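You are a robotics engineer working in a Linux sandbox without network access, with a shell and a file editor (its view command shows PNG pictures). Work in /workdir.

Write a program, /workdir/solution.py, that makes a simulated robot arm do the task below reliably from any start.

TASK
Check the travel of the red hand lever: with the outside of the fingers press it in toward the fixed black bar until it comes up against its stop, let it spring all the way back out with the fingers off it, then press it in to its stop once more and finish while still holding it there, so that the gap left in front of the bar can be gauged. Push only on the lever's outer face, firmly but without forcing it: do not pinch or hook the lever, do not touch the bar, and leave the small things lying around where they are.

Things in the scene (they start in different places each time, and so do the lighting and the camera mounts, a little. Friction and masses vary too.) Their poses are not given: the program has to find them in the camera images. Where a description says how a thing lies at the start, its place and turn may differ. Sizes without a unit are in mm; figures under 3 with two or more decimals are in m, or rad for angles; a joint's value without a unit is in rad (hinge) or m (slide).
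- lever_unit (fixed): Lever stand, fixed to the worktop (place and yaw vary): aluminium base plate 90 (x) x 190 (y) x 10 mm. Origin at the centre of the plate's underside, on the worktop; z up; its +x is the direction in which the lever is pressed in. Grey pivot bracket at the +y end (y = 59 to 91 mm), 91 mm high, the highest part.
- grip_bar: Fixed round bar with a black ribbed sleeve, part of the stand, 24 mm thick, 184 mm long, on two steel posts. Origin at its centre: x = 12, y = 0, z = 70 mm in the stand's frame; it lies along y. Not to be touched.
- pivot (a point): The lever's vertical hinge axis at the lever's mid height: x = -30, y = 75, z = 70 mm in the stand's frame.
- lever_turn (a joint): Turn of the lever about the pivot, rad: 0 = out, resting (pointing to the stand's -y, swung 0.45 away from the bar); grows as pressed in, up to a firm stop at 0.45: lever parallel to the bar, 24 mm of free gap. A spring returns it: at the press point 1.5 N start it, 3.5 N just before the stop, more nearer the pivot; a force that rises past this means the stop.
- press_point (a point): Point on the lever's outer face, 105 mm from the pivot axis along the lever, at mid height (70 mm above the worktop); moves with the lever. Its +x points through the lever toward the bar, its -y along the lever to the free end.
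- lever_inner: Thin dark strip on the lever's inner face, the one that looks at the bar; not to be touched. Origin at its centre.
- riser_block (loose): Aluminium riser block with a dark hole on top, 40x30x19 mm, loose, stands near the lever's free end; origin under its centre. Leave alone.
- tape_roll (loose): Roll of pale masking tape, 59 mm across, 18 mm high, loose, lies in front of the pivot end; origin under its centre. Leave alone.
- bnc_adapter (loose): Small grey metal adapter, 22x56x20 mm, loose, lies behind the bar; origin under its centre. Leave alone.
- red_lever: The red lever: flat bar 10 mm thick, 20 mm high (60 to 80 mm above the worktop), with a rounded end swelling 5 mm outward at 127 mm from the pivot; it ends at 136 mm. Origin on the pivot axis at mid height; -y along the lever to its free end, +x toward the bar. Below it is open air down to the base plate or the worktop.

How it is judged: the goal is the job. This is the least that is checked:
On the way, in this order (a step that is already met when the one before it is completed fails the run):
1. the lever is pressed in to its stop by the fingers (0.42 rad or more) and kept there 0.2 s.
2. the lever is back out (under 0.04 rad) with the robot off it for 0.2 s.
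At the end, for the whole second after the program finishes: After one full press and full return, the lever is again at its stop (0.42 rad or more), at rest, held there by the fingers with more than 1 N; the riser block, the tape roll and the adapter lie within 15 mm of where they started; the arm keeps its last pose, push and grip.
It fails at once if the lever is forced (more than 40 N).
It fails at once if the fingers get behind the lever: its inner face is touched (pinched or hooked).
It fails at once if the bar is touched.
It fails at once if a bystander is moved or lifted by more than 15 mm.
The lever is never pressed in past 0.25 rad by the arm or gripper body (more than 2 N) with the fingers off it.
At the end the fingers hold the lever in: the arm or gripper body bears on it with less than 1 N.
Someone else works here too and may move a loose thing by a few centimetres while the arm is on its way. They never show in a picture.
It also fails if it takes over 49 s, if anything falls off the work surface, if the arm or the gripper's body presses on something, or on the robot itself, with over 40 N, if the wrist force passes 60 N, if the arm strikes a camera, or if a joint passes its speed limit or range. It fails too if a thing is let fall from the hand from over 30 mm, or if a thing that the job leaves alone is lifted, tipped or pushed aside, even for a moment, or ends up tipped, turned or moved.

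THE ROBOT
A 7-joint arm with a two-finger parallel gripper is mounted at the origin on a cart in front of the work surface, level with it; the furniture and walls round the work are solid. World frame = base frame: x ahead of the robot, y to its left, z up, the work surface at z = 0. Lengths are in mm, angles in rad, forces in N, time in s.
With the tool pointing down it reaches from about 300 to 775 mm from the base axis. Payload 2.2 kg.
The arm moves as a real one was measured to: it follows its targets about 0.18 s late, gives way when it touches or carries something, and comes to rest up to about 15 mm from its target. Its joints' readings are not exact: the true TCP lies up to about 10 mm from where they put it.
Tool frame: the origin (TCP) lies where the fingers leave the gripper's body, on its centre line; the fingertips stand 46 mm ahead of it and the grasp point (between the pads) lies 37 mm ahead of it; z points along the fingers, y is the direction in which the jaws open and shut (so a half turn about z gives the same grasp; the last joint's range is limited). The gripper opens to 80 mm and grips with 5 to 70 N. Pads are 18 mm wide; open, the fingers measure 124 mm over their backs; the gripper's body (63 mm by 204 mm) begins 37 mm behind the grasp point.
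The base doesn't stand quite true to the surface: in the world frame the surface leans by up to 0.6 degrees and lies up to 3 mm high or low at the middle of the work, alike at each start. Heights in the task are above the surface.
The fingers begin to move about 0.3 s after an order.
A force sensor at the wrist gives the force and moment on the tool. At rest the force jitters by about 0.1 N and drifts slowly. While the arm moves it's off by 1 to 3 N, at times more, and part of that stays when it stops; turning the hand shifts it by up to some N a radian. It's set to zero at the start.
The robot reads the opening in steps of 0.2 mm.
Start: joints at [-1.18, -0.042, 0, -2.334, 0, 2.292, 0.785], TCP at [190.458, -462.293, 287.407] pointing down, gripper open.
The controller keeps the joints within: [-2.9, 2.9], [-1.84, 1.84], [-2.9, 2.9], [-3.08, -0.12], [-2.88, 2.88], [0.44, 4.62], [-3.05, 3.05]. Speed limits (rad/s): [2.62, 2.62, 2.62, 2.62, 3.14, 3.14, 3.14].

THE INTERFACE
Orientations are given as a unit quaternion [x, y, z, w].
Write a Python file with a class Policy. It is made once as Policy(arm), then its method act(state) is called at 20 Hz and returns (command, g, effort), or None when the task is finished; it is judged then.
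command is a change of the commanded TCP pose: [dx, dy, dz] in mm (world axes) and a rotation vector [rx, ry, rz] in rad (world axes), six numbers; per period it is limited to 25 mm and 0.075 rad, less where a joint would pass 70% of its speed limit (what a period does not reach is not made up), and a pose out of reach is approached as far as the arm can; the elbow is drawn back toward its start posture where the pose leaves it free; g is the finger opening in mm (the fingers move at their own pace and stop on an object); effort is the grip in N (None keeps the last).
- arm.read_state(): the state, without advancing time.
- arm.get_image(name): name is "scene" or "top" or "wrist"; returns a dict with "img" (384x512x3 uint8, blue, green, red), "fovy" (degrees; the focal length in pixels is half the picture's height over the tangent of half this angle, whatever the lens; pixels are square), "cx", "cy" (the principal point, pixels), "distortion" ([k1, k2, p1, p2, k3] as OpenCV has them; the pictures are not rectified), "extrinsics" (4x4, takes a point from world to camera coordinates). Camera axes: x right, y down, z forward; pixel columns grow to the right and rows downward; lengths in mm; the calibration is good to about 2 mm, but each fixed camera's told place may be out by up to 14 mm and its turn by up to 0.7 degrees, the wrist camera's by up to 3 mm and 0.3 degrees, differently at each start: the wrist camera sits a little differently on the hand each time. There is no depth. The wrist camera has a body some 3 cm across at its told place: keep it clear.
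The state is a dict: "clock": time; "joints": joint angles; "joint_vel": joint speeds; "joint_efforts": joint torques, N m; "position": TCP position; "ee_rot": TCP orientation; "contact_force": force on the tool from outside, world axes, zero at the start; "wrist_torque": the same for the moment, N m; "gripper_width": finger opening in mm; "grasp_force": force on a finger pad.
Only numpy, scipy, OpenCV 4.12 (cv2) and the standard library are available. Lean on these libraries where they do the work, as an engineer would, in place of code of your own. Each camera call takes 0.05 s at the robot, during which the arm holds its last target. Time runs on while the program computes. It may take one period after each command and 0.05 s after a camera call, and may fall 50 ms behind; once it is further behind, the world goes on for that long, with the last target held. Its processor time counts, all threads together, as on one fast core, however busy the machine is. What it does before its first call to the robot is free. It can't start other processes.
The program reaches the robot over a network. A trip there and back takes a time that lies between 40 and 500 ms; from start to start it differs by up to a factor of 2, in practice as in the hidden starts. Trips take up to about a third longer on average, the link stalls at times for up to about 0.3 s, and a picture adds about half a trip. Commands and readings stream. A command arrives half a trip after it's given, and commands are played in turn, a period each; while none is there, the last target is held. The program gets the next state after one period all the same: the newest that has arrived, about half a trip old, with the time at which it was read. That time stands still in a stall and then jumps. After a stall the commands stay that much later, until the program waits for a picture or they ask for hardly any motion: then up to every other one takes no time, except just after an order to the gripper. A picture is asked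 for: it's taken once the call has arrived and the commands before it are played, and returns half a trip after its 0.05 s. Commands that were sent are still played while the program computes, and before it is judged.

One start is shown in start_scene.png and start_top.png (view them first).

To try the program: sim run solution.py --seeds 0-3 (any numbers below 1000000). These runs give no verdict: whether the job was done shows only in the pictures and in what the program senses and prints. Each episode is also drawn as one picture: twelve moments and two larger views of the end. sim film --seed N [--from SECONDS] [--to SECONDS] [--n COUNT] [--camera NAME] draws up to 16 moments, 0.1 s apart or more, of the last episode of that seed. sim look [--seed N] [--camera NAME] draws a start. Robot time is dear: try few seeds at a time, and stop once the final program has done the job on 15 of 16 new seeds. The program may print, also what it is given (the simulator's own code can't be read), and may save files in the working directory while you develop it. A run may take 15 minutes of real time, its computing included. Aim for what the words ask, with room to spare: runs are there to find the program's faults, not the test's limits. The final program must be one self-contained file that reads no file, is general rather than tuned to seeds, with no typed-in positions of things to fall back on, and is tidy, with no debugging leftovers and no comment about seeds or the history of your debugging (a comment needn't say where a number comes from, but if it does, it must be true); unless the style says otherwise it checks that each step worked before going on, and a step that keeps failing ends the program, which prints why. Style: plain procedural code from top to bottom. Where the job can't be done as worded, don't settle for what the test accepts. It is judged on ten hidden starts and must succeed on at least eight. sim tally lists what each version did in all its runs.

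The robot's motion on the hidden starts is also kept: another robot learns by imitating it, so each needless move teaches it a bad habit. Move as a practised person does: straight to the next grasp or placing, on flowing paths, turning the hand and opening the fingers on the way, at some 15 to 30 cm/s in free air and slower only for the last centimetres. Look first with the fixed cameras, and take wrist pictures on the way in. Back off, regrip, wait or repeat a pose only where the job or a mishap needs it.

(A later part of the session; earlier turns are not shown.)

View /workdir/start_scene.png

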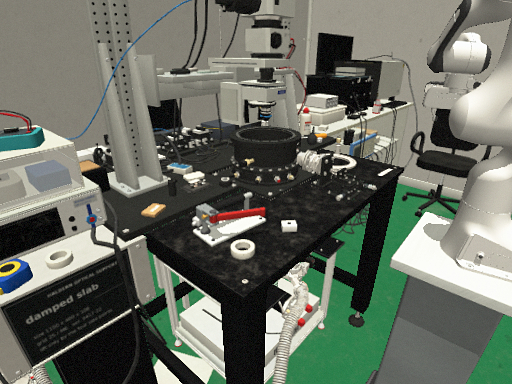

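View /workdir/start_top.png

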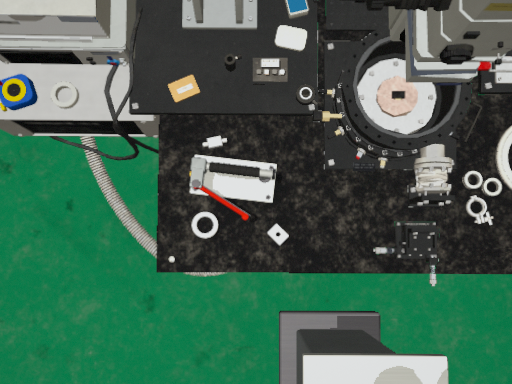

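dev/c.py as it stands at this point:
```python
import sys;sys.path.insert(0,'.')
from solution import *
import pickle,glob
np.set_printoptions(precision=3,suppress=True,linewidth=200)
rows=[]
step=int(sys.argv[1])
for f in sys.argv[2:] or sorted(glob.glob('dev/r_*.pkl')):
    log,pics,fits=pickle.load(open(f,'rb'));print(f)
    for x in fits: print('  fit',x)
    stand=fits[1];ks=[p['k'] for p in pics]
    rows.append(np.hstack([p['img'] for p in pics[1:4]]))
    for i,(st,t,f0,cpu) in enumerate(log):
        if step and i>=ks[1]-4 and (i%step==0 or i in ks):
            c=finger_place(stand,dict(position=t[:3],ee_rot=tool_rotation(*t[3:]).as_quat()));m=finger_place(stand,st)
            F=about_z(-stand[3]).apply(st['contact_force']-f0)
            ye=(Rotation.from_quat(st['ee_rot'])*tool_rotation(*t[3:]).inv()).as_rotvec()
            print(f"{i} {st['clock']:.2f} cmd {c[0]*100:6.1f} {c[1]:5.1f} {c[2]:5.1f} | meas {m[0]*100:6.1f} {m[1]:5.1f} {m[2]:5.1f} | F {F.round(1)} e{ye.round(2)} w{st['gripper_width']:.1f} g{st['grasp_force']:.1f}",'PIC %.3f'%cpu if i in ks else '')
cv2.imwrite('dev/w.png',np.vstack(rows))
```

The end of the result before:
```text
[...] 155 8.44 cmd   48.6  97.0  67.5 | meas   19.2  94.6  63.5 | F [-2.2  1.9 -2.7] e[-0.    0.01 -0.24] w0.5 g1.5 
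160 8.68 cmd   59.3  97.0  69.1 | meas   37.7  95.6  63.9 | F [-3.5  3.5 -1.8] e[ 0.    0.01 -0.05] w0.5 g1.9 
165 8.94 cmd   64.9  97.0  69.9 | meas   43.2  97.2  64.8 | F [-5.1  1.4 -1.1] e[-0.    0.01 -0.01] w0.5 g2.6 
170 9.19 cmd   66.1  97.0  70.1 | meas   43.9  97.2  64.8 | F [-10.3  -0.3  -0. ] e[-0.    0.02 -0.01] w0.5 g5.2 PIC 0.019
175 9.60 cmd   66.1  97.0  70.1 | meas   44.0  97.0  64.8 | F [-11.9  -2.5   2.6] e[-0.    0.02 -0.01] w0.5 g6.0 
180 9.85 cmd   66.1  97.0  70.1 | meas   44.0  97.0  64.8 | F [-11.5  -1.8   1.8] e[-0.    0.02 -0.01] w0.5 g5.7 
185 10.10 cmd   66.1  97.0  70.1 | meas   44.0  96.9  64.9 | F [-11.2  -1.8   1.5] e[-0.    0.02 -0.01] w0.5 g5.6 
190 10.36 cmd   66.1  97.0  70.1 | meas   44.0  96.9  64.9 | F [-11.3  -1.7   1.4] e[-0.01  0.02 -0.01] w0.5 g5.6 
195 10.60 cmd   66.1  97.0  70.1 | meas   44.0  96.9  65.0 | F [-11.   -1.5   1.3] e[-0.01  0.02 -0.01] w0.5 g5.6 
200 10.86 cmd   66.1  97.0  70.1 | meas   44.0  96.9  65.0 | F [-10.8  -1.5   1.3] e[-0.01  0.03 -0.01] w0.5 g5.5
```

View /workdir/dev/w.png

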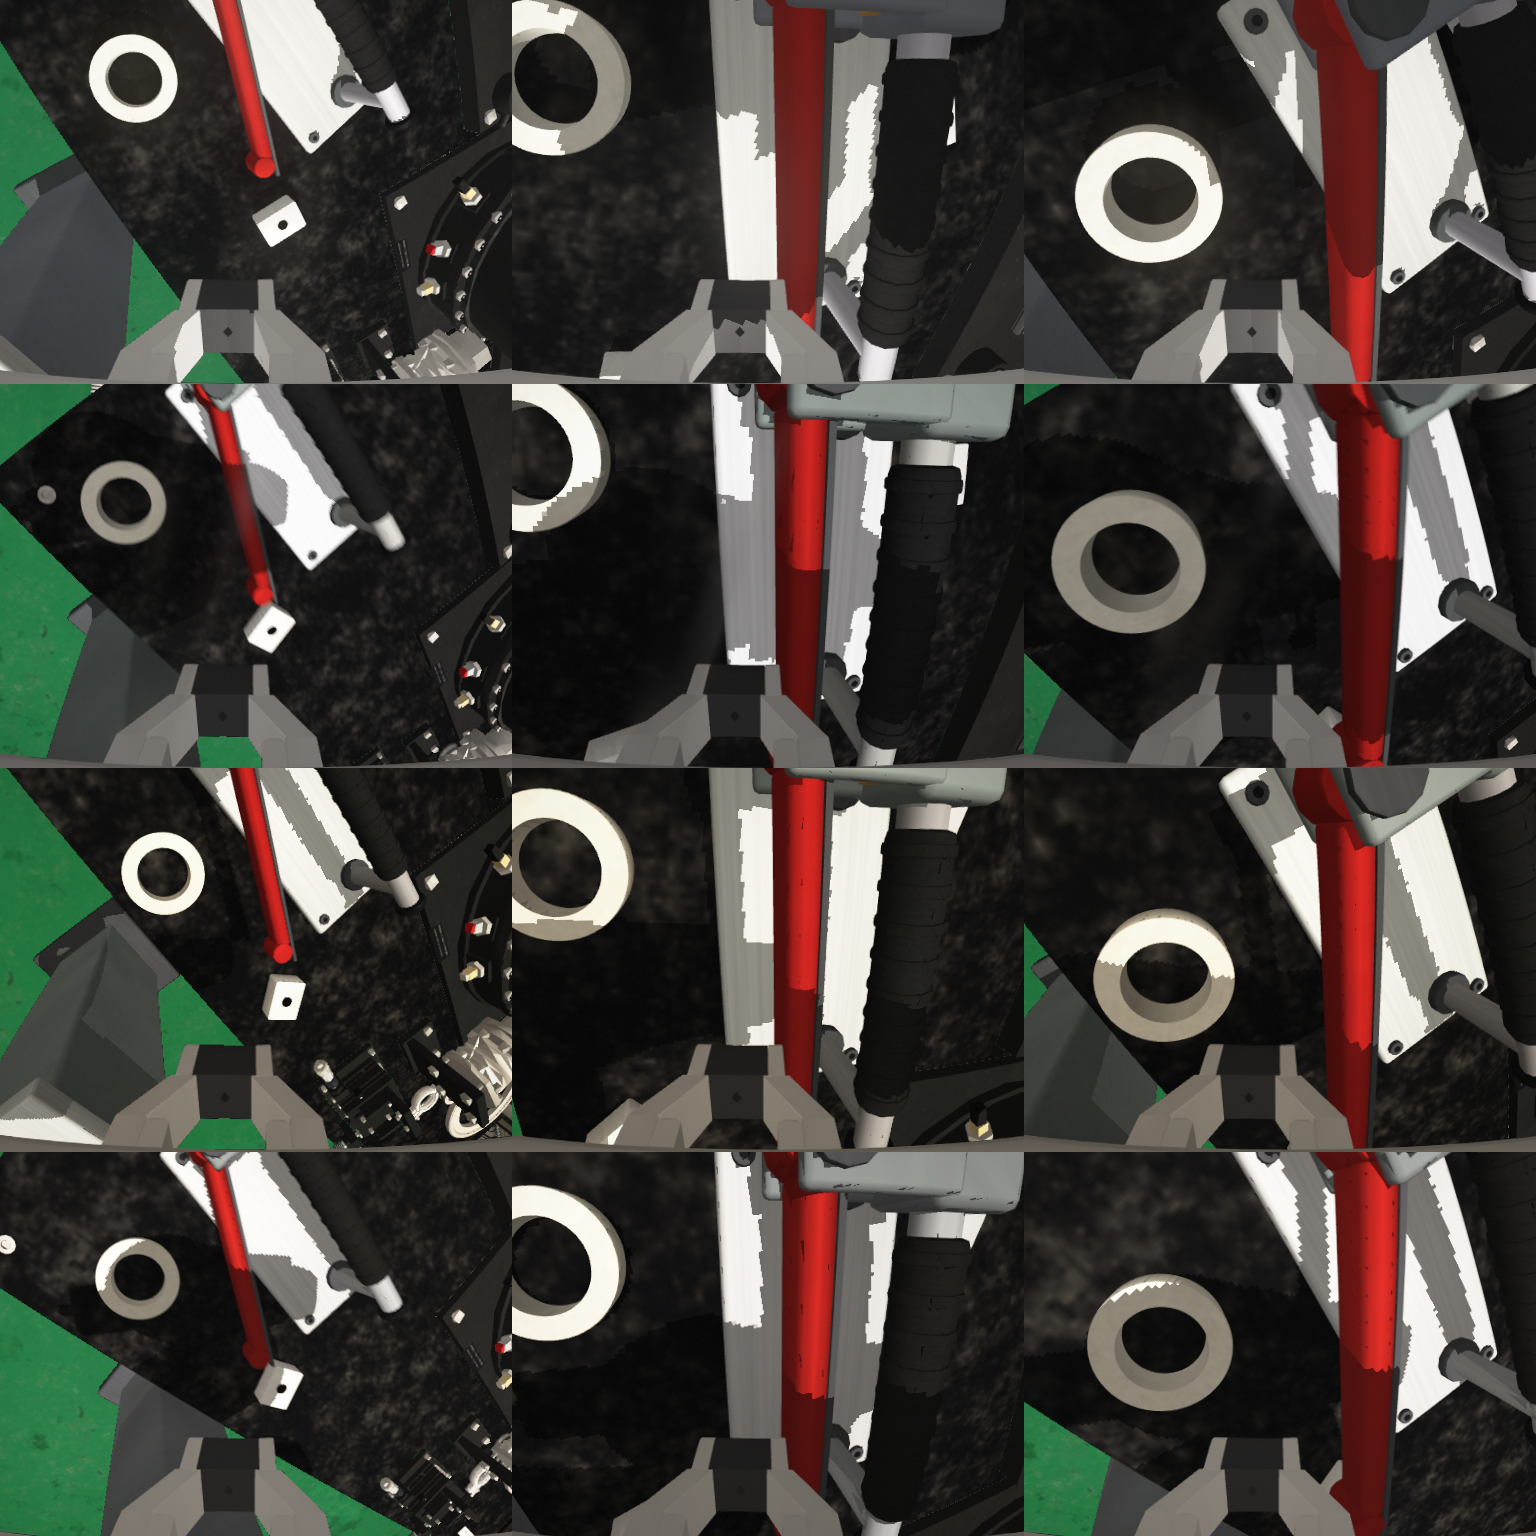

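```bash
cd /workdir; python3 dev/c.py 1 dev/r_28638.pkl | sed -n '38,58p;88,104p'; python3 - <<'E'
import pickle,numpy as np
np.set_printoptions(precision=3,suppress=True,linewidth=200)
for f,r in (('dev/r_28638.pkl',range(146,160,2)),('dev/old/r_26199.pkl',range(154,190,4))):
    log,_,_=pickle.load(open(f,'rb'))
    for i in r: st=log[i][0];print(i,st['joints'],st['joint_efforts'].round(1),st['contact_force'].round(1))
E
```

```text
90 4.73 cmd   30.9  97.0  67.0 | meas   -0.6 102.8  69.4 | F [-0.3  2.2 -2.4] e[-0.01  0.   -0.29] w0.5 g1.0 
91 4.78 cmd   35.4  97.0  67.0 | meas    2.5 102.7  69.3 | F [-2.4  1.4 -0.6] e[-0.    0.   -0.29] w0.5 g1.1 
92 4.83 cmd   39.9  97.0  67.0 | meas    5.7 102.7  69.2 | F [-2.5  0.   1.2] e[-0.    0.01 -0.29] w0.5 g1.2 
93 4.88 cmd   44.4  97.0  67.0 | meas    9.2 102.7  69.3 | F [-0.8  1.   1.4] e[-0.01  0.01 -0.29] w0.5 g1.2 
94 4.93 cmd   48.8  97.0  67.6 | meas   12.6 102.7  69.3 | F [-2.2 -0.   0.8] e[-0.01  0.01 -0.25] w0.5 g1.3 
95 4.98 cmd   52.6  97.0  68.1 | meas   16.1 102.7  69.3 | F [-3.4  0.2  0.6] e[-0.01  0.01 -0.21] w0.5 g1.5 
96 5.03 cmd   55.3  97.0  68.5 | meas   19.8 102.6  69.4 | F [-3.1 -1.2  0.1] e[-0.01  0.01 -0.16] w0.5 g1.5 
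97 5.08 cmd   57.0  97.0  68.7 | meas   23.5 102.7  69.4 | F [-2.4 -1.4  1.4] e[-0.02  0.01 -0.11] w0.5 g1.6 
98 5.13 cmd   58.1  97.0  68.9 | meas   27.5 102.7  69.4 | F [-4.4 -1.3  1. ] e[-0.02  0.01 -0.08] w0.5 g1.7 
99 5.18 cmd   59.3  97.0  69.1 | meas   31.5 102.6  69.4 | F [-4.  -1.1  1.4] e[-0.01  0.01 -0.05] w0.5 g1.8 
100 5.23 cmd   60.4  97.0  69.2 | meas   35.3 102.5  69.4 | F [-3.9 -0.3  2.4] e[-0.01  0.01 -0.04] w0.5 g2.0 
101 5.28 cmd   61.5  97.0  69.4 | meas   38.6 102.5  69.5 | F [-4.  -0.3  2.1] e[-0.02  0.01 -0.03] w0.5 g2.1 
102 5.33 cmd   61.5  97.0  69.4 | meas   40.9 102.4  69.4 | F [-10.8  -0.8   6.2] e[-0.02  0.01 -0.03] w0.5 g6.5 
103 5.38 cmd   61.5  97.0  69.4 | meas   41.1 102.4  69.2 | F [-15.1  -2.7  10.6] e[-0.02  0.01 -0.02] w0.5 g7.5 
104 5.43 cmd   61.5  97.0  69.4 | meas   41.2 102.3  69.1 | F [-16.3  -3.5  13.3] e[-0.02  0.01 -0.02] w0.5 g8.1 PIC 0.019
105 5.62 cmd   60.7  97.0  69.3 | meas   41.3 102.3  69.2 | F [-16.7  -4.1  12.9] e[-0.02  0.02 -0.02] w0.5 g8.3 
106 5.67 cmd   59.2  97.0  69.1 | meas   41.3 102.3  69.2 | F [-16.8  -3.9  12.7] e[-0.02  0.02 -0.02] w0.5 g8.2 
107 5.72 cmd   56.3  97.0  68.6 | meas   41.3 102.3  69.2 | F [-16.9  -3.4  12.7] e[-0.02  0.02 -0.02] w0.5 g8.3 
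108 5.77 cmd   52.3  97.0  68.1 | meas   41.3 102.3  69.2 | F [-16.8  -3.6  12.8] e[-0.02  0.02 -0.02] w0.5 g8.3 
109 5.82 cmd   47.0  97.0  67.3 | meas   41.2 102.3  69.2 | F [-16.3  -3.4  12.8] e[-0.02  0.02 -0.02] w0.5 g8.0 
110 5.87 cmd   40.7  97.0  67.0 | meas   41.1 102.2  69.2 | F [-14.9  -3.6  12.4] e[-0.02  0.02  0.03] w0.5 g7.4 
140 7.64 cmd   39.5  97.0  67.0 | meas    6.5  95.4  64.5 | F [-2.  3. -1.] e[-0.01  0.01 -0.28] w0.5 g1.2 
141 7.69 cmd   44.1  97.0  67.0 | meas    9.1  95.7  64.8 | F [-2.5  2.6 -1.9] e[-0.    0.01 -0.28] w0.5 g1.2 
142 7.74 cmd   48.6  97.0  67.5 | meas   11.9  96.0  65.2 | F [-3.4  2.  -2.1] e[-0.    0.01 -0.24] w0.5 g1.3 
143 7.79 cmd   52.5  97.0  68.1 | meas   15.2  96.5  65.5 | F [-1.8  2.9 -1.9] e[-0.    0.01 -0.2 ] w0.5 g1.4 
144 7.84 cmd   55.3  97.0  68.5 | meas   18.8  96.9  65.8 | F [-1.3  2.  -3.4] e[-0.    0.01 -0.15] w0.5 g1.5 
145 7.89 cmd   57.0  97.0  68.7 | meas   22.5  97.2  66.0 | F [-2.4  2.8 -1.9] e[-0.    0.01 -0.11] w0.5 g1.6 
146 7.94 cmd   58.1  97.0  68.9 | meas   26.4  97.3  66.1 | F [-3.8  4.1 -0.8] e[-0.    0.01 -0.07] w0.5 g1.7 
147 7.99 cmd   59.3  97.0  69.1 | meas   30.5  97.3  66.2 | F [-3.7  2.2 -0.9] e[-0.    0.01 -0.05] w0.5 g1.8 
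148 8.04 cmd   60.4  97.0  69.2 | meas   34.3  97.2  66.2 | F [-2.9  2.4 -0.1] e[-0.    0.02 -0.03] w0.5 g1.9 
149 8.09 cmd   61.5  97.0  69.4 | meas   37.5  97.1  66.2 | F [-3.6  0.9 -0.3] e[-0.    0.02 -0.02] w0.5 g2.1 
150 8.14 cmd   62.7  97.0  69.6 | meas   39.9  97.0  66.3 | F [-3.6  0.5  0.5] e[-0.    0.02 -0.02] w0.5 g2.1 
151 8.19 cmd   62.7  97.0  69.6 | meas   40.9  96.9  66.1 | F [-11.5  -0.8   5.7] e[-0.    0.02 -0.01] w0.5 g5.4 
152 8.24 cmd   62.7  97.0  69.6 | meas   41.2  96.9  66.1 | F [-13.5  -1.1   6.8] e[-0.    0.02 -0.01] w0.5 g6.8 
153 8.29 cmd   62.7  97.0  69.6 | meas   41.3  96.9  66.0 | F [-14.7  -1.6   9.1] e[-0.01  0.02 -0.01] w0.5 g7.2 PIC 0.017
154 8.47 cmd   62.7  97.0  69.6 | meas   41.4  96.9  65.9 | F [-16.   -1.6  10.5] e[-0.    0.02 -0.01] w0.5 g7.8 
155 8.53 cmd   62.7  97.0  69.6 | meas   41.4  96.9  66.0 | F [-15.9  -1.6  10.7] e[-0.    0.02 -0.01] w0.5 g7.8 
156 8.57 cmd   62.7  97.0  69.6 | meas   41.4  96.9  66.0 | F [-16.1  -1.5  10.6] e[-0.    0.02 -0.01] w0.5 g7.8 
146 [ 0.331  0.297 -0.045 -2.54  -1.058  3.087  0.478] [ -2.  -30.1  -0.1  15.7   2.1   2.5  -0.3] [-4.1  2.7 -1.2]
148 [ 0.301  0.308 -0.023 -2.529 -1.014  3.095  0.386] [ -1.6 -30.7   0.   15.6   1.8   2.7  -0.3] [-3.   1.1 -0.6]
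150 [ 0.29   0.315 -0.013 -2.519 -0.979  3.095  0.335] [ -1.6 -30.8   0.5  15.8   1.8   2.8  -0.4] [-3.4 -0.9  0. ]
152 [ 0.29   0.317 -0.012 -2.518 -0.957  3.095  0.308] [ -1.6 -31.    0.3  17.1   2.2   2.9  -0.5] [-12.9  -4.    6.3]
154 [ 0.291  0.316 -0.01  -2.522 -0.918  3.095  0.269] [ -1.  -31.1  -0.5  17.5   2.2   3.   -0.5] [-15.3  -4.8  10. ]
156 [ 0.292  0.316 -0.01  -2.523 -0.912  3.095  0.263] [ -0.8 -31.1  -0.6  17.4   2.3   3.1  -0.5] [-15.5  -4.7  10.2]
158 [ 0.293  0.316 -0.01  -2.524 -0.905  3.095  0.257] [ -0.4 -31.1  -1.   17.4   2.3   3.2  -0.5] [-15.1  -5.2  10.2]
154 [ 0.419  0.405  0.124 -2.275 -0.095  2.673  0.045] [ -2.2 -36.2   1.   18.9  -0.6   2.1  -0.3] [-1.7  3.  -0.4]
158 [ 0.405  0.416  0.124 -2.254 -0.095  2.663 -0.008] [ -2.3 -37.    0.3  19.5  -0.3   2.6  -0.4] [-6.6  3.6  1.6]
162 [ 0.405  0.417  0.124 -2.249 -0.095  2.651 -0.02 ] [ -2.6 -36.9  -0.9  20.3   0.1   2.7  -0.5] [-6.7  3.4  1.1]
166 [ 0.405  0.417  0.124 -2.248 -0.095  2.651 -0.021] [ -2.3 -36.9  -1.3  20.3   0.3   2.7  -0.5] [-6.8  3.1  1.1]
170 [ 0.407  0.417  0.122 -2.248 -0.095  2.651 -0.023] [ -2.2 -36.9  -1.5  20.3   0.6   2.7  -0.5] [-7.   3.4  1.7]
174 [ 0.414  0.417  0.116 -2.248 -0.095  2.65  -0.024] [ -2.3 -37.   -1.7  20.3   0.9   2.7  -0.5] [-8.   3.   2.9]
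178 [ 0.421  0.417  0.11  -2.247 -0.094  2.649 -0.025] [ -2.3 -37.   -1.8  20.2   1.    2.8  -0.5] [-8.5  2.5  3.9]
182 [ 0.428  0.417  0.103 -2.247 -0.089  2.648 -0.029] [ -2.3 -37.   -1.9  20.2   1.    2.9  -0.5] [-9.2  2.2  5.2]
186 [ 0.434  0.417  0.097 -2.246 -0.083  2.647 -0.032] [ -2.3 -37.1  -1.9  20.2   1.    2.9  -0.6] [-9.5  1.9  6.2]
```

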